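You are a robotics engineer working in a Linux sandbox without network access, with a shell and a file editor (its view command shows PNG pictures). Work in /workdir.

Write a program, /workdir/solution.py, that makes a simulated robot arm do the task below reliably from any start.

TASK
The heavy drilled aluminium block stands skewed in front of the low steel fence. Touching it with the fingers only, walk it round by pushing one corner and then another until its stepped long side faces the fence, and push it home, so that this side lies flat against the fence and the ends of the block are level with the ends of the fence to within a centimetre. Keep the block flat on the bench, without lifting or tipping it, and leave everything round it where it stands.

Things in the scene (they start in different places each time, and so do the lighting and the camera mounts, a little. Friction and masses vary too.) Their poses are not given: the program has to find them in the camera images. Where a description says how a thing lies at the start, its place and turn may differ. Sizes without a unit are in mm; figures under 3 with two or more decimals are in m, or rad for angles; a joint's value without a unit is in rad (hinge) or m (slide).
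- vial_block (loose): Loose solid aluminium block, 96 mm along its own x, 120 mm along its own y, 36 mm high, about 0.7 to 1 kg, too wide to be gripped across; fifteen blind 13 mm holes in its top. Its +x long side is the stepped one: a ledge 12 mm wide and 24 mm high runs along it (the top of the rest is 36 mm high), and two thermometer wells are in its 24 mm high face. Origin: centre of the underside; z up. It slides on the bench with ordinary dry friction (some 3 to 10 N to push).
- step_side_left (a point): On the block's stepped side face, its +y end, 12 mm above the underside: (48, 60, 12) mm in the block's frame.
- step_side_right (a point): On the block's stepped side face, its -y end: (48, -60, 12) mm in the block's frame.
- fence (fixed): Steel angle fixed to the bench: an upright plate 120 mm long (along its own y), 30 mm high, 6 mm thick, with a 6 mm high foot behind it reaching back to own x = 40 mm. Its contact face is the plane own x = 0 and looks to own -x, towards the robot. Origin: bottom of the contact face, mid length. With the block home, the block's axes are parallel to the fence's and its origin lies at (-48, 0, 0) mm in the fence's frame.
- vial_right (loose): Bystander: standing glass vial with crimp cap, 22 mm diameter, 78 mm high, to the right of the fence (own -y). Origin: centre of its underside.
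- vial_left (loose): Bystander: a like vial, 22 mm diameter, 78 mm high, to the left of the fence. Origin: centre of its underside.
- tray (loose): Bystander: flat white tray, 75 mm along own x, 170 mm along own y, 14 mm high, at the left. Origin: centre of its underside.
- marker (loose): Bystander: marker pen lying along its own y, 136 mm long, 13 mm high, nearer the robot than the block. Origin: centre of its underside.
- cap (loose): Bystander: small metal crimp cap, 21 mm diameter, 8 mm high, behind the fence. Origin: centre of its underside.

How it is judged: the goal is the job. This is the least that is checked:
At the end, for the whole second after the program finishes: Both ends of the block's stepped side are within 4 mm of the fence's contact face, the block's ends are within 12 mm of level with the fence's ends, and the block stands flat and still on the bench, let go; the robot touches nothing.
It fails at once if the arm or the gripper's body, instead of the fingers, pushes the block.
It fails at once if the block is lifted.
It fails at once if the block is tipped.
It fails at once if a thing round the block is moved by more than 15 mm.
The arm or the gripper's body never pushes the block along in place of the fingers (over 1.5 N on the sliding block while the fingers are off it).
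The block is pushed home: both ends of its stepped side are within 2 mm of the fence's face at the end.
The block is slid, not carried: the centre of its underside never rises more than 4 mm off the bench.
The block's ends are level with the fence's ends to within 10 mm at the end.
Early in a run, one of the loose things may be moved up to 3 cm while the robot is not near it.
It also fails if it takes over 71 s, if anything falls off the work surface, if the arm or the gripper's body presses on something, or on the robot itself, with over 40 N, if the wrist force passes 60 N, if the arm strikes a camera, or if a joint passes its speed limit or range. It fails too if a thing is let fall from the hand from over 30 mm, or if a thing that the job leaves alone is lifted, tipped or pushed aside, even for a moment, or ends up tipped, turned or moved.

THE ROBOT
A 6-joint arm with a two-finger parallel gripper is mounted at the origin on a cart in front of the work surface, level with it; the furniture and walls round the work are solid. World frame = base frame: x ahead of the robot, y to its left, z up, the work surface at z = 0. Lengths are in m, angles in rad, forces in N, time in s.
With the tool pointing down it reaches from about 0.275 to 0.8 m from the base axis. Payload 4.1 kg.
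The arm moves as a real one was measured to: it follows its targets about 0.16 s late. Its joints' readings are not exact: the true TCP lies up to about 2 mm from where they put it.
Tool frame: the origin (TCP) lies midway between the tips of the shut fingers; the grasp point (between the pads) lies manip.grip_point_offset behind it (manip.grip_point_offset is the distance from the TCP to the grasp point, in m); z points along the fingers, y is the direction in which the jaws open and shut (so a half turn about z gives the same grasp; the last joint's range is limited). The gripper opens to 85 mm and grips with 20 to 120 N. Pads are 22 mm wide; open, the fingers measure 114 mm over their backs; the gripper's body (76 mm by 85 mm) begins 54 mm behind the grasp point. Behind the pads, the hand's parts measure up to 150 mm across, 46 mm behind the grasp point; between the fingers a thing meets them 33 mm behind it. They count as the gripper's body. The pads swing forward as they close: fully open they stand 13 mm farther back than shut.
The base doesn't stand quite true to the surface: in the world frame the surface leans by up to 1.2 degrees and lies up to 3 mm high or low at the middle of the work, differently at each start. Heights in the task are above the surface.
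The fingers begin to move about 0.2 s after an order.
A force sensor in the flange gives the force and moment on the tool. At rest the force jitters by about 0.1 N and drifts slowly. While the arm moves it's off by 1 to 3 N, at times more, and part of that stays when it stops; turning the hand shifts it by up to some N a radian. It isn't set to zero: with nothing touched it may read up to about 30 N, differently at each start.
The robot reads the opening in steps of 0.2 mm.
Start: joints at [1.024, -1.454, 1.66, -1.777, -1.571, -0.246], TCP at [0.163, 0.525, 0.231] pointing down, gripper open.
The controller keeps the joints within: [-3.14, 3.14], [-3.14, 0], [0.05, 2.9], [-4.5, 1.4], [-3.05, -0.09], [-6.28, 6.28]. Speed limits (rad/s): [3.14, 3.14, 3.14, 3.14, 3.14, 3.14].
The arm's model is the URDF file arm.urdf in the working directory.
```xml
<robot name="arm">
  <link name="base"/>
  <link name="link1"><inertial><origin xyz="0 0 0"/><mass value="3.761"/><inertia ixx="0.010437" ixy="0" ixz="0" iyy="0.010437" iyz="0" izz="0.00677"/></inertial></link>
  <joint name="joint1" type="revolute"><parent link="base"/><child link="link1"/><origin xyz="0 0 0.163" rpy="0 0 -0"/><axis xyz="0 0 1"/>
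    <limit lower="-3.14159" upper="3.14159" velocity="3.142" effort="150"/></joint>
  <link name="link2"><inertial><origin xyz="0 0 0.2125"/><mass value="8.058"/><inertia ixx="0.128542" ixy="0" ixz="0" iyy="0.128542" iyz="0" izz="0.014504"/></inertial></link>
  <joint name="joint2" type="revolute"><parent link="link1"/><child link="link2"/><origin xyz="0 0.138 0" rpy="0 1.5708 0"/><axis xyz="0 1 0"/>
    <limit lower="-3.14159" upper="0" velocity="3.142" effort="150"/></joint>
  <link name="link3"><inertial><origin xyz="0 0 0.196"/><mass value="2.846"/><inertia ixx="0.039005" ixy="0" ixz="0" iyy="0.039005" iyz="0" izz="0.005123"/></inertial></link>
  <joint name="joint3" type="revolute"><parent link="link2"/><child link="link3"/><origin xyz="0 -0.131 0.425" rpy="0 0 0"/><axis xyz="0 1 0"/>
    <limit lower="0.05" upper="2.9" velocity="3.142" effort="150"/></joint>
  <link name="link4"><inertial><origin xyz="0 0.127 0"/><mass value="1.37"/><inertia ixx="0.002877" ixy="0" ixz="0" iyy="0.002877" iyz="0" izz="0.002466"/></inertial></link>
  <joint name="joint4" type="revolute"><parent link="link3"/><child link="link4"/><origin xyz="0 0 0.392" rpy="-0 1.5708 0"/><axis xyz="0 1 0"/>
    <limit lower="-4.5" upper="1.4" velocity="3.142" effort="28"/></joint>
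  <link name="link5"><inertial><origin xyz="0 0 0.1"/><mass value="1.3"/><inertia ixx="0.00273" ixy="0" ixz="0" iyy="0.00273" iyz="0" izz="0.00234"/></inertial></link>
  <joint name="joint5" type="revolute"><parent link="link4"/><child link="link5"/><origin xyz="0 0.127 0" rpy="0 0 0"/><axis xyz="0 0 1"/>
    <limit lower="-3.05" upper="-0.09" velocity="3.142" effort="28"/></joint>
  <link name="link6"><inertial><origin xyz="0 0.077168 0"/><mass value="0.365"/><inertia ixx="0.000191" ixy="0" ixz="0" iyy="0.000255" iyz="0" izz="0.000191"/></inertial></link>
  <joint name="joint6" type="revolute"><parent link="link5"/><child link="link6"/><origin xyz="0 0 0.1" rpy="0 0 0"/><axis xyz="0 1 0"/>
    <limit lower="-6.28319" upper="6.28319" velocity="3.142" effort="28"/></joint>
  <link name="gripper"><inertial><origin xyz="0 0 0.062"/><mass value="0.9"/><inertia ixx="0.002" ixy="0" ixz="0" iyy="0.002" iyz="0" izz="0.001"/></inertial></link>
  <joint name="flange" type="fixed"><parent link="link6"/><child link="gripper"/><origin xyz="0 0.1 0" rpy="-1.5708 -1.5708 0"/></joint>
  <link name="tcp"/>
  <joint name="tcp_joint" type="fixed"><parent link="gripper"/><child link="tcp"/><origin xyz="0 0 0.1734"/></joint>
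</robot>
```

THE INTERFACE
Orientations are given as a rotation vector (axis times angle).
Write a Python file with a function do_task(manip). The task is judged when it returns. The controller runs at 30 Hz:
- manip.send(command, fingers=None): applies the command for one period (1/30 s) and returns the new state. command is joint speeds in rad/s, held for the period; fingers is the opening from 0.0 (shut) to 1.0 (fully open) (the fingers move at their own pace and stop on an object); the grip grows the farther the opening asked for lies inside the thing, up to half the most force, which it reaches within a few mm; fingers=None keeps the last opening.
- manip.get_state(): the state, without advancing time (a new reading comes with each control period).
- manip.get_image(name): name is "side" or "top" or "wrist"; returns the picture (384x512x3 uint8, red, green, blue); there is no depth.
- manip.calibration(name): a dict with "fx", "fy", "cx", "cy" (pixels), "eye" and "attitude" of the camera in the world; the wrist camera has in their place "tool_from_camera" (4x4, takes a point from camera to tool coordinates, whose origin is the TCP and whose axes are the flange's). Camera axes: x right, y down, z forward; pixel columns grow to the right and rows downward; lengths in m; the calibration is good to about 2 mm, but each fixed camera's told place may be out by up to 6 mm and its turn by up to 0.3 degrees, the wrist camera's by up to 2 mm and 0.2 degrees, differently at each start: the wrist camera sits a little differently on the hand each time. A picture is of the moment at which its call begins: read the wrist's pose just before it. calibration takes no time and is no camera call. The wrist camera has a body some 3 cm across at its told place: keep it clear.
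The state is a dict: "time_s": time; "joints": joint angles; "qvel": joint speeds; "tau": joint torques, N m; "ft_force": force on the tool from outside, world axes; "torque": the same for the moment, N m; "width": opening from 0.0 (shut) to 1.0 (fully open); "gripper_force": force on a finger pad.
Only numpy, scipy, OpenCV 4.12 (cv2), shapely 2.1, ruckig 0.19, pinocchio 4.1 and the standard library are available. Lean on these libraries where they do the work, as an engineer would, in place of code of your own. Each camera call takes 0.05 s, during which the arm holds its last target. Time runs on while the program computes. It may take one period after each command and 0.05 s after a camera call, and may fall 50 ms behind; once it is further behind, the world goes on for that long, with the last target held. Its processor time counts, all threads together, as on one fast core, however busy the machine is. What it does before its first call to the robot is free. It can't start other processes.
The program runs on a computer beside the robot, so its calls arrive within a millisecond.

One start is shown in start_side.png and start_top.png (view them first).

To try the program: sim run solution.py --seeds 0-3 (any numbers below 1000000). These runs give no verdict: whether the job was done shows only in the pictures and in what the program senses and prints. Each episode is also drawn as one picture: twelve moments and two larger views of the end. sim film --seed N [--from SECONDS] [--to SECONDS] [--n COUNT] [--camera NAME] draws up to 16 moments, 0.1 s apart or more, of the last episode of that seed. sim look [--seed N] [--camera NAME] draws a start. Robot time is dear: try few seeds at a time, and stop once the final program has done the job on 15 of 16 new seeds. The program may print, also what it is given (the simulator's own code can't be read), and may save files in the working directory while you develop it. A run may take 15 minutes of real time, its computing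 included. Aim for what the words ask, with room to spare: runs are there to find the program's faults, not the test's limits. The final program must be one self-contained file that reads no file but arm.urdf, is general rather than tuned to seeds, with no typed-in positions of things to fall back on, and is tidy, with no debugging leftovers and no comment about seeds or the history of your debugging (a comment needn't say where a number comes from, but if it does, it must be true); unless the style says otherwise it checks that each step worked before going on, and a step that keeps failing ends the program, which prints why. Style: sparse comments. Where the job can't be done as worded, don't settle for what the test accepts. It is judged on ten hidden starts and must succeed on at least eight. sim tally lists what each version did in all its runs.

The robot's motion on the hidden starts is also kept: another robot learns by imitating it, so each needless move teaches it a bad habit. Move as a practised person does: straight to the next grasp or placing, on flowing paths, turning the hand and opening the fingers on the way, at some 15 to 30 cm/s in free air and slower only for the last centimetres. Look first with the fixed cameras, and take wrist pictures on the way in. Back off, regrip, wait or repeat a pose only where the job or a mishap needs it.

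View /workdir/start_side.png

View /workdir/start_top.png

```bash
cd /workdir; ls -la; sim --help; sim run --help; sim look --help; sim film --help; nproc; python3 -c "import cv2,numpy,pinocchio;print(cv2.__version__)"
```

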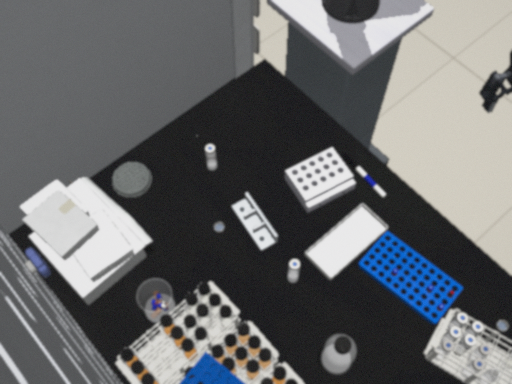

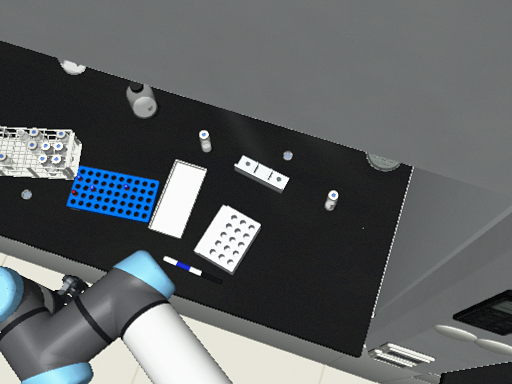

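```text
total 628
drwxr-xr-x  3 agent agent   4096 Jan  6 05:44 .
drwxr-xr-x 23 root  root    4096 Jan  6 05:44 ..
-rw-r--r--  1 agent agent   2853 Jan  1  1970 arm.urdf
drwxr-xr-x  2 agent agent   4096 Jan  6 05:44 pics
-rw-r--r--  1 agent agent 321879 Jan  1  1970 start_side.png
-rw-r--r--  1 agent agent 299719 Jan  1  1970 start_top.png
usage: sim [-h] {run,look,film,tally} ...

positional arguments:
  {run,look,film,tally}

options:
  -h, --help            show this help message and exit
usage: sim run [-h] [--seeds SEEDS] [--film] program

positional arguments:
  program

options:
  -h, --help     show this help message and exit
  --seeds SEEDS
  --film
usage: sim look [-h] [--seed SEED] [--camera CAMERA]

options:
  -h, --help       show this help message and exit
  --seed SEED
  --camera CAMERA
usage: sim film [-h] [--seed SEED] [--from START] [--to STOP] [--n N]
                [--camera CAMERA]

options:
  -h, --help       show this help message and exit
  --seed SEED
  --from START
  --to STOP
  --n N
  --camera CAMERA
4
4.12.0
```

```bash
cd /workdir; for s in 0 1 2; do sim look --seed $s; done; sim look --seed 0 --camera wrist; ls pics
```

```text
picture: /workdir/pics/look_1.png
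picture: /workdir/pics/look_2.png
picture: /workdir/pics/look_3.png
picture: /workdir/pics/look_4.png
look_1.png
look_2.png
look_3.png
look_4.png
```

View /workdir/pics/look_1.png

View /workdir/pics/look_2.png

View /workdir/pics/look_4.png

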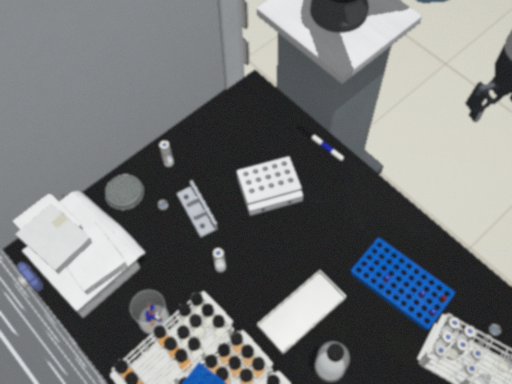

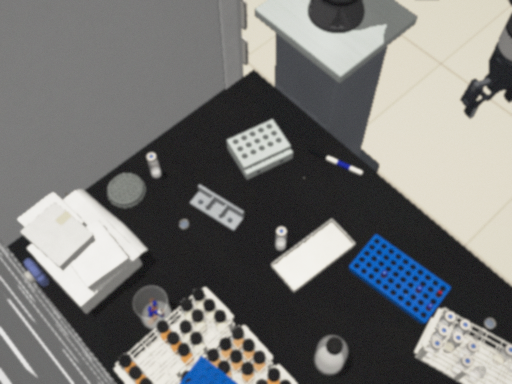

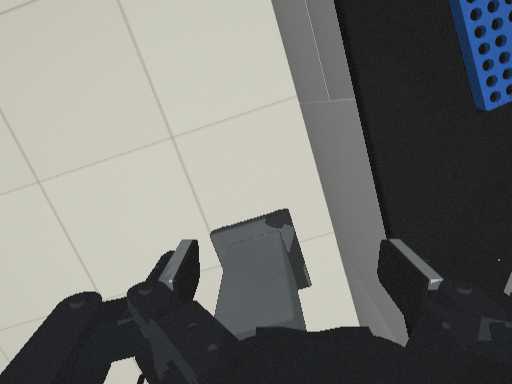

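```bash
cd /workdir; mkdir -p dev data; cat > dev/grab.py <<'E'
import pickle,time,numpy as np,os
def do_task(manip):
    d={n:(manip.get_image(n),manip.calibration(n)) for n in ('top','side','wrist')}
    d['state']=manip.get_state()
    k=int(abs(d['top'][1]['eye'][0]*1e7))%100000
    print(k,[d[n][1] for n in ('top','side','wrist')],d['state'],manip.grip_point_offset,[a for a in dir(manip) if a[0]!='_'])
    pickle.dump(d,open(f'data/g{k}.pkl','wb'))
E
sim run dev/grab.py --seeds 0-9 | cut -c1-1800; ls data
```

```text
seed 0: ran (1.45 s)
  peaks (forces smoothed over 0.04 s; joint_speed as a share of its limit): {'wrist_N': 0.02, 'joint_speed': 0.0}
  printed:
    39254 [{'fx': 604.1038349045399, 'fy': 604.1038349045399, 'cx': 258.20879635741386, 'cy': 195.2666515157516, 'eye': array([0.13392546, 0.17612541, 1.28154287]), 'attitude': array([-2.27008593,  1.71505828, -0.28950992])}, {'fx': 620.840077026407, 'fy': 620.840077026407, 'cx': 258.0662002747586, 'cy': 192.86751001767823, 'eye': array([0.96374997, 0.73818406, 1.20545259]), 'attitude': array([-1.04423552, -2.68592446,  0.67554057])}, {'fx': 298.7147139362112, 'fy': 298.7147139362112, 'cx': 257.4901766364138, 'cy': 190.88513406444577, 'tool_from_camera': array([[-1.43169045e-03, -9.65018905e-01, -2.62176398e-01,
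             6.53992402e-02],
           [ 9.99998579e-01, -1.14814203e-03, -1.23470173e-03,
            -1.44933455e-02],
           [ 8.90494767e-04, -2.62177793e-01,  9.65019177e-01,
            -1.42961520e-01],
           [ 0.00000000e+00,  0.00000000e+00,  0.00000000e+00,
             1.00000000e+00]])}] {'time_s': 0.15, 'joints': array([ 1.0239  , -1.4535  ,  1.659996, -1.777296, -1.5708  , -0.246096]), 'qvel': array([ 0.00052107,  0.00046834, -0.000361  , -0.00019871, -0.00013122,
           -0.00095554]), 'tau': array([-2.21883156e-02, -2.82135828e+01, -2.26218953e+01, -2.51081773e+00,
           -1.82757990e-02,  8.59118604e-03]), 'ft_force': array([  4.07200916,   7.71633536, -12.80724429]), 'torque': array([ 0.18437165, -0.24019339, -0.07679347]), 'gripper_force': 0.0, 'width': 1.0008196721311475} 0.0187 ['MotionError', 'calibration', 'get_image', 'get_state', 'grip_point_offset', 'send']
seed 1: ran (1.45 s)
  peaks (forces smoothed over 0.04 s; joint_speed as a share of its limit): {'wrist_N': 0.03, 'joint_speed': 0.0}
  printed:
    44357 [{'fx': 604.1038349045399, 'fy': 604.1038349045399, 'cx': 258.20879635741386, 'cy': 195.2666515157516, 'eye': array([0.15443572, 0.18110711, 1.2821894 ]), 'attitude': array([-2.27688252,  1.76885917, -0.25506264])}, {'fx': 620.840077026407, 'fy': 620.840077026407, 'cx': 258.0662002747586, 'cy': 192.86751001767823, 'eye': array([1.00108188, 0.75790348, 1.21314858]), 'attitude': array([-1.04776902, -2.66551848,  0.69855233])}, {'fx': 298.7147139362112, 'fy': 298.7147139362112, 'cx': 257.4901766364138, 'cy': 190.88513406444577, 'tool_from_camera': array([[-1.43169045e-03, -9.65018905e-01, -2.62176398e-01,
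             6.53991800e-02],
           [ 9.99998579e-01, -1.14814203e-03, -1.23470173e-03,
            -1.44926494e-02],
           [ 8.90494767e-04, -2.62177793e-01,  9.65019177e-01,
            -1.42962213e-01],
           [ 0.00000000e+00,  0.00000000e+00,  0.00000000e+00,
             1.00000000e+00]])}] {'time_s': 0.15, 'joints': array([ 1.0239  , -1.4535  ,  1.659996, -1.777296, -1.5708  , -0.246096]), 'qvel': array([-8.78345263e-05, -4.10489002e-04, -3.18197686e-04, -7.25636734e-04,
            7.56491252e-04,  9.65084257e-04]), 'tau': array([-5.60200295e-01, -2.74367207e+01, -2.27412236e+01, -2.52480296e+00,
           -1.13003356e-02,  5.21678969e-03]), 'ft_force': array([ 1.18492944, -7.47474187, -3.25862908]), 'torque': array([-0.07677718,  0.02579089, -0.08443258]), 'gripper_force': 0.0, 'width': 1.0008196721311475} 0.0187 ['MotionError', 'calibration', 'get_image', 'get_state', 'grip_point_offset', 'send']
seed 2: ran (1.45 s)
  peaks (forces smoothed over 0.04 s; joint_speed as a share of its limit): {'wrist_N': 0.01, 'joint_speed': 0.0}
  printed:
    49470 [{'fx': 604.1038349045399, 'fy': 604.1038349045399, 'cx': 258.20879635741386, 'cy': 195.2666515157516, 'eye': array([0.11494708, 0.15411044, 1.30040944]), 'attitude': array([-2.24784497,  1.73850301, -0.27511929])}, {'fx': 620.840077026407, 'fy': 620.840077026407, 'cx': 258.0662002747586, 'cy': 192.86751001767823, 'eye': array([0.98170128, 0.73458884, 1.22334782]), 'attitude': array([-1.09939649, -2.67914658,  0.64269015])}, {'fx': 298.7147139362112, 'fy': 298.7147139362112, 'cx': 257.4901766364138, 'cy': 190.88513406444577, 'tool_from_camera': array([[-1.43169045e-03, -9.65018905e-01, -2.62176398e-01,
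             6.53984567e-02],
           [ 9.99998579e-01, -1.14814203e-03, -1.23470173e-03,
            -1.44894859e-02],
           [ 8.90494767e-04, -2.62177793e-01,  9.65019177e-01,
            -1.42964144e-01],
           [ 0.00000000e+00,  0.00000000e+00,  0.00000000e+00,
             1.00000000e+00]])}] {'time_s': 0.15, 'joints': array([ 1.0239  , -1.4535  ,  1.659996, -1.777308, -1.5708  , -0.246096]), 'qvel': array([-0.00022177,  0.00030503,  0.00104188, -0.00011443,  0.00104903,
           -0.0001029 ]), 'tau': array([ 9.47677311e-02, -2.83783759e+01, -2.26036097e+01, -2.48991447e+00,
           -1.23836163e-02, -6.32573770e-03]), 'ft_force': array([ -0.41496361,  -2.6226897 , -10.88420306]), 'torque': array([ 0.08942364,  0.15267696, -0.0393056 ]), 'gripper_force': 0.0, 'width': 1.0008196721311475} 0.0187 ['MotionError', 'calibration', 'get_image', 'get_state', 'grip_point_offset', 'send']
seed 3: ran (1.45 s)
  peaks (forces smoothed over 0.04 s; joint_speed as a share of its limit): {'wrist_N': 0.02, 'joint_speed': 0.0}
  printed:
    91005 [{'fx': 604.1038349045399, 'fy': 604.1038349045399, 'cx': 258.20879635741386, 'cy': 195.2666515157516, 'eye': array([0.10910054, 0.16430828, 1.28768973]), 'attitude': array([-2.29034322,  1.6889979 , -0.29586379])}, {'fx': 620.840077026407, 'fy': 620.840077026407, 'cx': 258.0662002747586, 'cy': 192.86751001767823, 'eye': array([0.93878509, 0.74205211, 1.2211227 ]), 'attitude': array([-1.03673114, -2.7238752 ,  0.63400629])}, {'fx': 298.7147139362112, 'fy': 298.7147139362112, 'cx': 257.4901766364138, 'cy': 190.88513406444577, 'tool_from_camera': array([[-1.43169045e-03, -9.65018905e-01, -2.62176398e-01,
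             6.53987654e-02],
           [ 9.99998579e-01, -1.14814203e-03, -1.23470173e-03,
            -1.44920854e-02],
           [ 8.90494767e-04, -2.62177793e-01,  9.65019177e-01,
            -1.42961802e-01],
           [ 0.00000000e+00,  0.00000000e+00,  0.00000000e+00,
             1.00000000e+00]])}] {'time_s': 0.15, 'joints': array([ 1.0239  , -1.4535  ,  1.659996, -1.777296, -1.5708  , -0.246096]), 'qvel': array([ 1.67449739e-04,  3.15427501e-04, -7.80031306e-05, -2.30142807e-04,
            7.40370821e-04,  5.75361050e-04]), 'tau': array([ 6.20129906e-01, -2.84374052e+01, -2.25969640e+01, -2.49069490e+00,
           -1.05024591e-03, -1.32490268e-02]), 'ft_force': array([3.72337759, 0.06139849, 0.46460818]), 'torque': array([ 0.00455667, -0.04465316, -0.02084384]), 'gripper_force': 0.0, 'width': 1.0008196721311475} 0.0187 ['MotionError', 'calibration', 'get_image', 'get_state', 'grip_point_offset', 'send']
seed 4: ran (1.45 s)
  peaks (forces smoothed over 0.04 s; joint_speed as a share of its limit): {'wrist_N': 0.03, 'joint_speed': 0.0}
  printed:
    4381 [{'fx': 604.1038349045399, 'fy': 604.1038349045399, 'cx': 258.20879635741386, 'cy': 195.2666515157516, 'eye': array([0.1504381 , 0.18241509, 1.28023649]), 'attitude': array([-2.23416247,  1.79070517, -0.28798059])}, {'fx': 620.840077026407, 'fy': 620.840077026407, 'cx': 258.0662002747586, 'cy': 192.86751001767823, 'eye': array([0.98427374, 0.76214504, 1.21799682]), 'attitude': array([-0.94924136, -2.70995587,  0.69071787])}, {'fx': 298.7147139362112, 'fy': 298.7147139362112, 'cx': 257.4901766364138, 'cy': 190.88513406444577, 'tool_from_camera': array([[-1.43169045e-03, -9.65018905e-01, -2.62176398e-01,
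             6.53995231e-02],
           [ 9.99998579e-01, -1.14814203e-03, -1.23470173e-03,
            -1.44934665e-02],
           [ 8.90494767e-04, -2.62177793e-01,  9.65019177e-01,
            -1.42962123e-01],
           [ 0.00000000e+00,  0.00000000e+00,  0.00000000e+00,
             1.00000000e+00]])}] {'time_s': 0.15, 'joints': array([ 1.0239  , -1.4535  ,  1.660008, -1.777296, -1.5708  , -0.246096]), 'qvel': array([-4.88772230e-04,  1.94122909e-04, -1.80912839e-03,  4.93247877e-04,
           -8.56442020e-04,  9.69366846e-05]), 'tau': array([-4.03851568e-01, -2.74981126e+01, -2.27525846e+01, -2.51571273e+00,
           -9.10724060e-03, -1.03260957e-02]), 'ft_force': array([-9.10506558, -0.96762712, -2.48451029]), 'torque': array([ 0.00766585,  0.28944525, -0.10096368]), 'gripper_force': 0.0, 'width': 1.0008196721311475} 0.0187 ['MotionError', 'calibration', 'get_image', 'get_state', 'grip_point_offset', 'send']
seed 5: ran (1.45 s)
  peaks (forces smoothed over 0.04 s; joint_speed as a share of its limit): {'wrist_N': 0.02, 'joint_speed': 0.0}
  printed:
    3527 [{'fx': 604.1038349045399, 'fy': 604.1038349045399, 'cx': 258.20879635741386, 'cy': 195.2666515157516, 'eye': array([0.11035277, 0.15574665, 1.29918989]), 'attitude': array([-2.23080514,  1.75127604, -0.28561819])}, {'fx': 620.840077026407, 'fy': 620.840077026407, 'cx': 258.0662002747586, 'cy': 192.86751001767823, 'eye': array([0.99231945, 0.72557393, 1.21353241]), 'attitude': array([-1.14264112, -2.64070072,  0.6439343 ])}, {'fx': 298.7147139362112, 'fy': 298.7147139362112, 'cx': 257.4901766364138, 'cy': 190.88513406444577, 'tool_from_camera': array([[-1.43169045e-03, -9.65018905e-01, -2.62176398e-01,
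             6.53984152e-02],
           [ 9.99998579e-01, -1.14814203e-03, -1.23470173e-03,
            -1.44898377e-02],
           [ 8.90494767e-04, -2.62177793e-01,  9.65019177e-01,
            -1.42963609e-01],
           [ 0.00000000e+00,  0.00000000e+00,  0.00000000e+00,
             1.00000000e+00]])}] {'time_s': 0.15, 'joints': array([ 1.0239  , -1.4535  ,  1.659996, -1.777296, -1.5708  , -0.246108]), 'qvel': array([-2.16356167e-06,  5.78637982e-04,  7.82641698e-07, -1.82105606e-04,
            4.52407057e-04, -6.00806608e-04]), 'tau': array([-3.35732317e-02, -2.84055891e+01, -2.26145469e+01, -2.49146940e+00,
           -1.28540348e-02,  5.27852114e-03]), 'ft_force': array([ 1.37133352, -9.11320431, -1.63880048]), 'torque': array([-0.52437898, -0.16911486,  0.36351131]), 'gripper_force': 0.0, 'width': 1.0008196721311475} 0.0187 ['MotionError', 'calibration', 'get_image', 'get_state', 'grip_point_offset', 'send']
seed 6: ran (1.45 s)
  peaks (forces smoothed over 0.04 s; joint_speed as a share of its limit): {'wrist_N': 0.02, 'joint_speed': 0.0}
  printed:
    62827 [{'fx': 604.1038349045399, 'fy': 604.1038349045399, 'cx': 258.20879635741386, 'cy': 195.2666515157516, 'eye': array([0.13628278, 0.15482765, 1.31093447]), 'attitude': array([-2.33378475,  1.67006415, -0.27196181])}, {'fx': 620.840077026407, 'fy': 620.840077026407, 'cx': 258.0662002747586, 'cy': 192.86751001767823, 'eye': array([0.98359412, 0.74226812, 1.22003812]), 'attitude': array([-1.08008354, -2.67215077,  0.643647  ])}, {'fx': 298.7147139362112, 'fy': 298.7147139362112, 'cx': 257.4901766364138, 'cy': 190.88513406444577, 'tool_from_camera': array([[-1.43169045e-03, -9.65018905e-01, -2.62176398e-01,
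             6.53990525e-02],
           [ 9.99998579e-01, -1.14814203e-03, -1.23470173e-03,
            -1.44926409e-02],
           [ 8.90494767e-04, -2.62177793e-01,  9.65019177e-01,
            -1.42961885e-01],
           [ 0.00000000e+00,  0.00000000e+00,  0.00000000e+00,
             1.00000000e+00]])}] {'time_s': 0.15, 'joints': array([ 1.0239  , -1.4535  ,  1.660008, -1.777308, -1.5708  , -0.246108]), 'qvel': array([-9.96142829e-05, -2.81923860e-04, -4.42305096e-04,  3.09819906e-04,
           -1.53168388e-03, -4.40181997e-04]), 'tau': array([-4.84075438e-01, -2.76790795e+01, -2.27035552e+01, -2.52860588e+00,
           -1.10323224e-02,  9.08564316e-03]), 'ft_force': array([-3.66991332, 10.24072224,  0.8800201 ]), 'torque': array([0.27348095, 0.09136462, 0.09089827]), 'gripper_force': 0.0, 'width': 1.0008196721311475} 0.0187 ['MotionError', 'calibration', 'get_image', 'get_state', 'grip_point_offset', 'send']
seed 7: ran (1.45 s)
  peaks (forces smoothed over 0.04 s; joint_speed as a share of its limit): {'wrist_N': 0.02, 'joint_speed': 0.0}
  printed:
    26736 [{'fx': 604.1038349045399, 'fy': 604.1038349045399, 'cx': 258.20879635741386, 'cy': 195.2666515157516, 'eye': array([0.12267369, 0.16800516, 1.26777675]), 'attitude': array([-2.20652363,  1.81114793, -0.28504745])}, {'fx': 620.840077026407, 'fy': 620.840077026407, 'cx': 258.0662002747586, 'cy': 192.86751001767823, 'eye': array([0.95390199, 0.71309656, 1.2043631 ]), 'attitude': array([-1.03798877, -2.69569172,  0.64214598])}, {'fx': 298.7147139362112, 'fy': 298.7147139362112, 'cx': 257.4901766364138, 'cy': 190.88513406444577, 'tool_from_camera': array([[-1.43169045e-03, -9.65018905e-01, -2.62176398e-01,
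             6.53992269e-02],
           [ 9.99998579e-01, -1.14814203e-03, -1.23470173e-03,
            -1.44931487e-02],
           [ 8.90494767e-04, -2.62177793e-01,  9.65019177e-01,
            -1.42961726e-01],
           [ 0.00000000e+00,  0.00000000e+00,  0.00000000e+00,
             1.00000000e+00]])}] {'time_s': 0.15, 'joints': array([ 1.0239  , -1.4535  ,  1.659996, -1.777296, -1.5708  , -0.246096]), 'qvel': array([-6.41696215e-04, -9.29299809e-05, -8.45380124e-05, -3.84972311e-04,
            2.43933343e-04, -1.18888432e-04]), 'tau': array([ 2.82815480e-01, -2.85590232e+01, -2.25538088e+01, -2.49154316e+00,
           -1.64925311e-02, -2.52693870e-02]), 'ft_force': array([ 2.04636824, -7.2359736 ,  0.46801804]), 'torque': array([-0.1555431 , -0.04053395,  0.00965751]), 'gripper_force': 0.0, 'width': 1.0008196721311475} 0.0187 ['MotionError', 'calibration', 'get_image', 'get_state', 'grip_point_offset', 'send']
seed 8: ran (1.45 s)
  peaks (forces smoothed over 0.04 s; joint_speed as a share of its limit): {'wrist_N': 0.01, 'joint_speed': 0.0}
  printed:
    77558 [{'fx': 604.1038349045399, 'fy': 604.1038349045399, 'cx': 258.20879635741386, 'cy': 195.2666515157516, 'eye': array([0.11775581, 0.18670628, 1.29692158]), 'attitude': array([-2.20901946,  1.80836637, -0.301203  ])}, {'fx': 620.840077026407, 'fy': 620.840077026407, 'cx': 258.0662002747586, 'cy': 192.86751001767823, 'eye': array([1.0002746 , 0.76169629, 1.21076372]), 'attitude': array([-1.06259969, -2.68043878,  0.6877943 ])}, {'fx': 298.7147139362112, 'fy': 298.7147139362112, 'cx': 257.4901766364138, 'cy': 190.88513406444577, 'tool_from_camera': array([[-1.43169045e-03, -9.65018905e-01, -2.62176398e-01,
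             6.53981396e-02],
           [ 9.99998579e-01, -1.14814203e-03, -1.23470173e-03,
            -1.44892446e-02],
           [ 8.90494767e-04, -2.62177793e-01,  9.65019177e-01,
            -1.42963597e-01],
           [ 0.00000000e+00,  0.00000000e+00,  0.00000000e+00,
             1.00000000e+00]])}] {'time_s': 0.15, 'joints': array([ 1.0239  , -1.4535  ,  1.659996, -1.777296, -1.5708  , -0.246096]), 'qvel': array([-4.28205502e-04, -2.35784314e-04,  9.75275508e-04, -1.00513659e-03,
            9.69959876e-04,  2.54856494e-05]), 'tau': array([-2.51992699e-01, -2.76491232e+01, -2.27371049e+01, -2.53491847e+00,
            5.91914569e-03, -1.40430914e-02]), 'ft_force': array([-0.44914733, -0.02443519,  6.28444071]), 'torque': array([-0.06801785,  0.09020452, -0.0057709 ]), 'gripper_force': 0.0, 'width': 1.0008196721311475} 0.0187 ['MotionError', 'calibration', 'get_image', 'get_state', 'grip_point_offset', 'send']
seed 9: ran (1.45 s)
  peaks (forces smoothed over 0.04 s; joint_speed as a share of its limit): {'wrist_N': 0.02, 'joint_speed': 0.0}
  printed:
    49799 [{'fx': 604.1038349045399, 'fy': 604.1038349045399, 'cx': 258.20879635741386, 'cy': 195.2666515157516, 'eye': array([0.12497997, 0.18260931, 1.30524887]), 'attitude': array([-2.31548651,  1.66853427, -0.29686357])}, {'fx': 620.840077026407, 'fy': 620.840077026407, 'cx': 258.0662002747586, 'cy': 192.86751001767823, 'eye': array([0.99823656, 0.74041265, 1.19499048]), 'attitude': array([-1.04493936, -2.67607998,  0.6564475 ])}, {'fx': 298.7147139362112, 'fy': 298.7147139362112, 'cx': 257.4901766364138, 'cy': 190.88513406444577, 'tool_from_camera': array([[-1.43169045e-03, -9.65018905e-01, -2.62176398e-01,
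             6.53998706e-02],
           [ 9.99998579e-01, -1.14814203e-03, -1.23470173e-03,
            -1.44913206e-02],
           [ 8.90494767e-04, -2.62177793e-01,  9.65019177e-01,
            -1.42965651e-01],
           [ 0.00000000e+00,  0.00000000e+00,  0.00000000e+00,
             1.00000000e+00]])}] {'time_s': 0.15, 'joints': array([ 1.0239  , -1.4535  ,  1.660008, -1.777296, -1.5708  , -0.246096]), 'qvel': array([-0.00023974, -0.00012489,  0.00084768,  0.00033304, -0.00012522,
            0.00045953]), 'tau': array([-4.39312753e-01, -2.73081971e+01, -2.27418571e+01, -2.54448098e+00,
           -1.02040665e-02, -1.43074711e-02]), 'ft_force': array([-3.99308463, -2.54778127, -5.60944761]), 'torque': array([ 0.07172643, -0.11527647,  0.00628614]), 'gripper_force': 0.0, 'width': 1.0008196721311475} 0.0187 ['MotionError', 'calibration', 'get_image', 'get_state', 'grip_point_offset', 'send']
10 run
g26736.pkl
g3527.pkl
g39254.pkl
g4381.pkl
g44357.pkl
g49470.pkl
g49799.pkl
g62827.pkl
g77558.pkl
g91005.pkl
```

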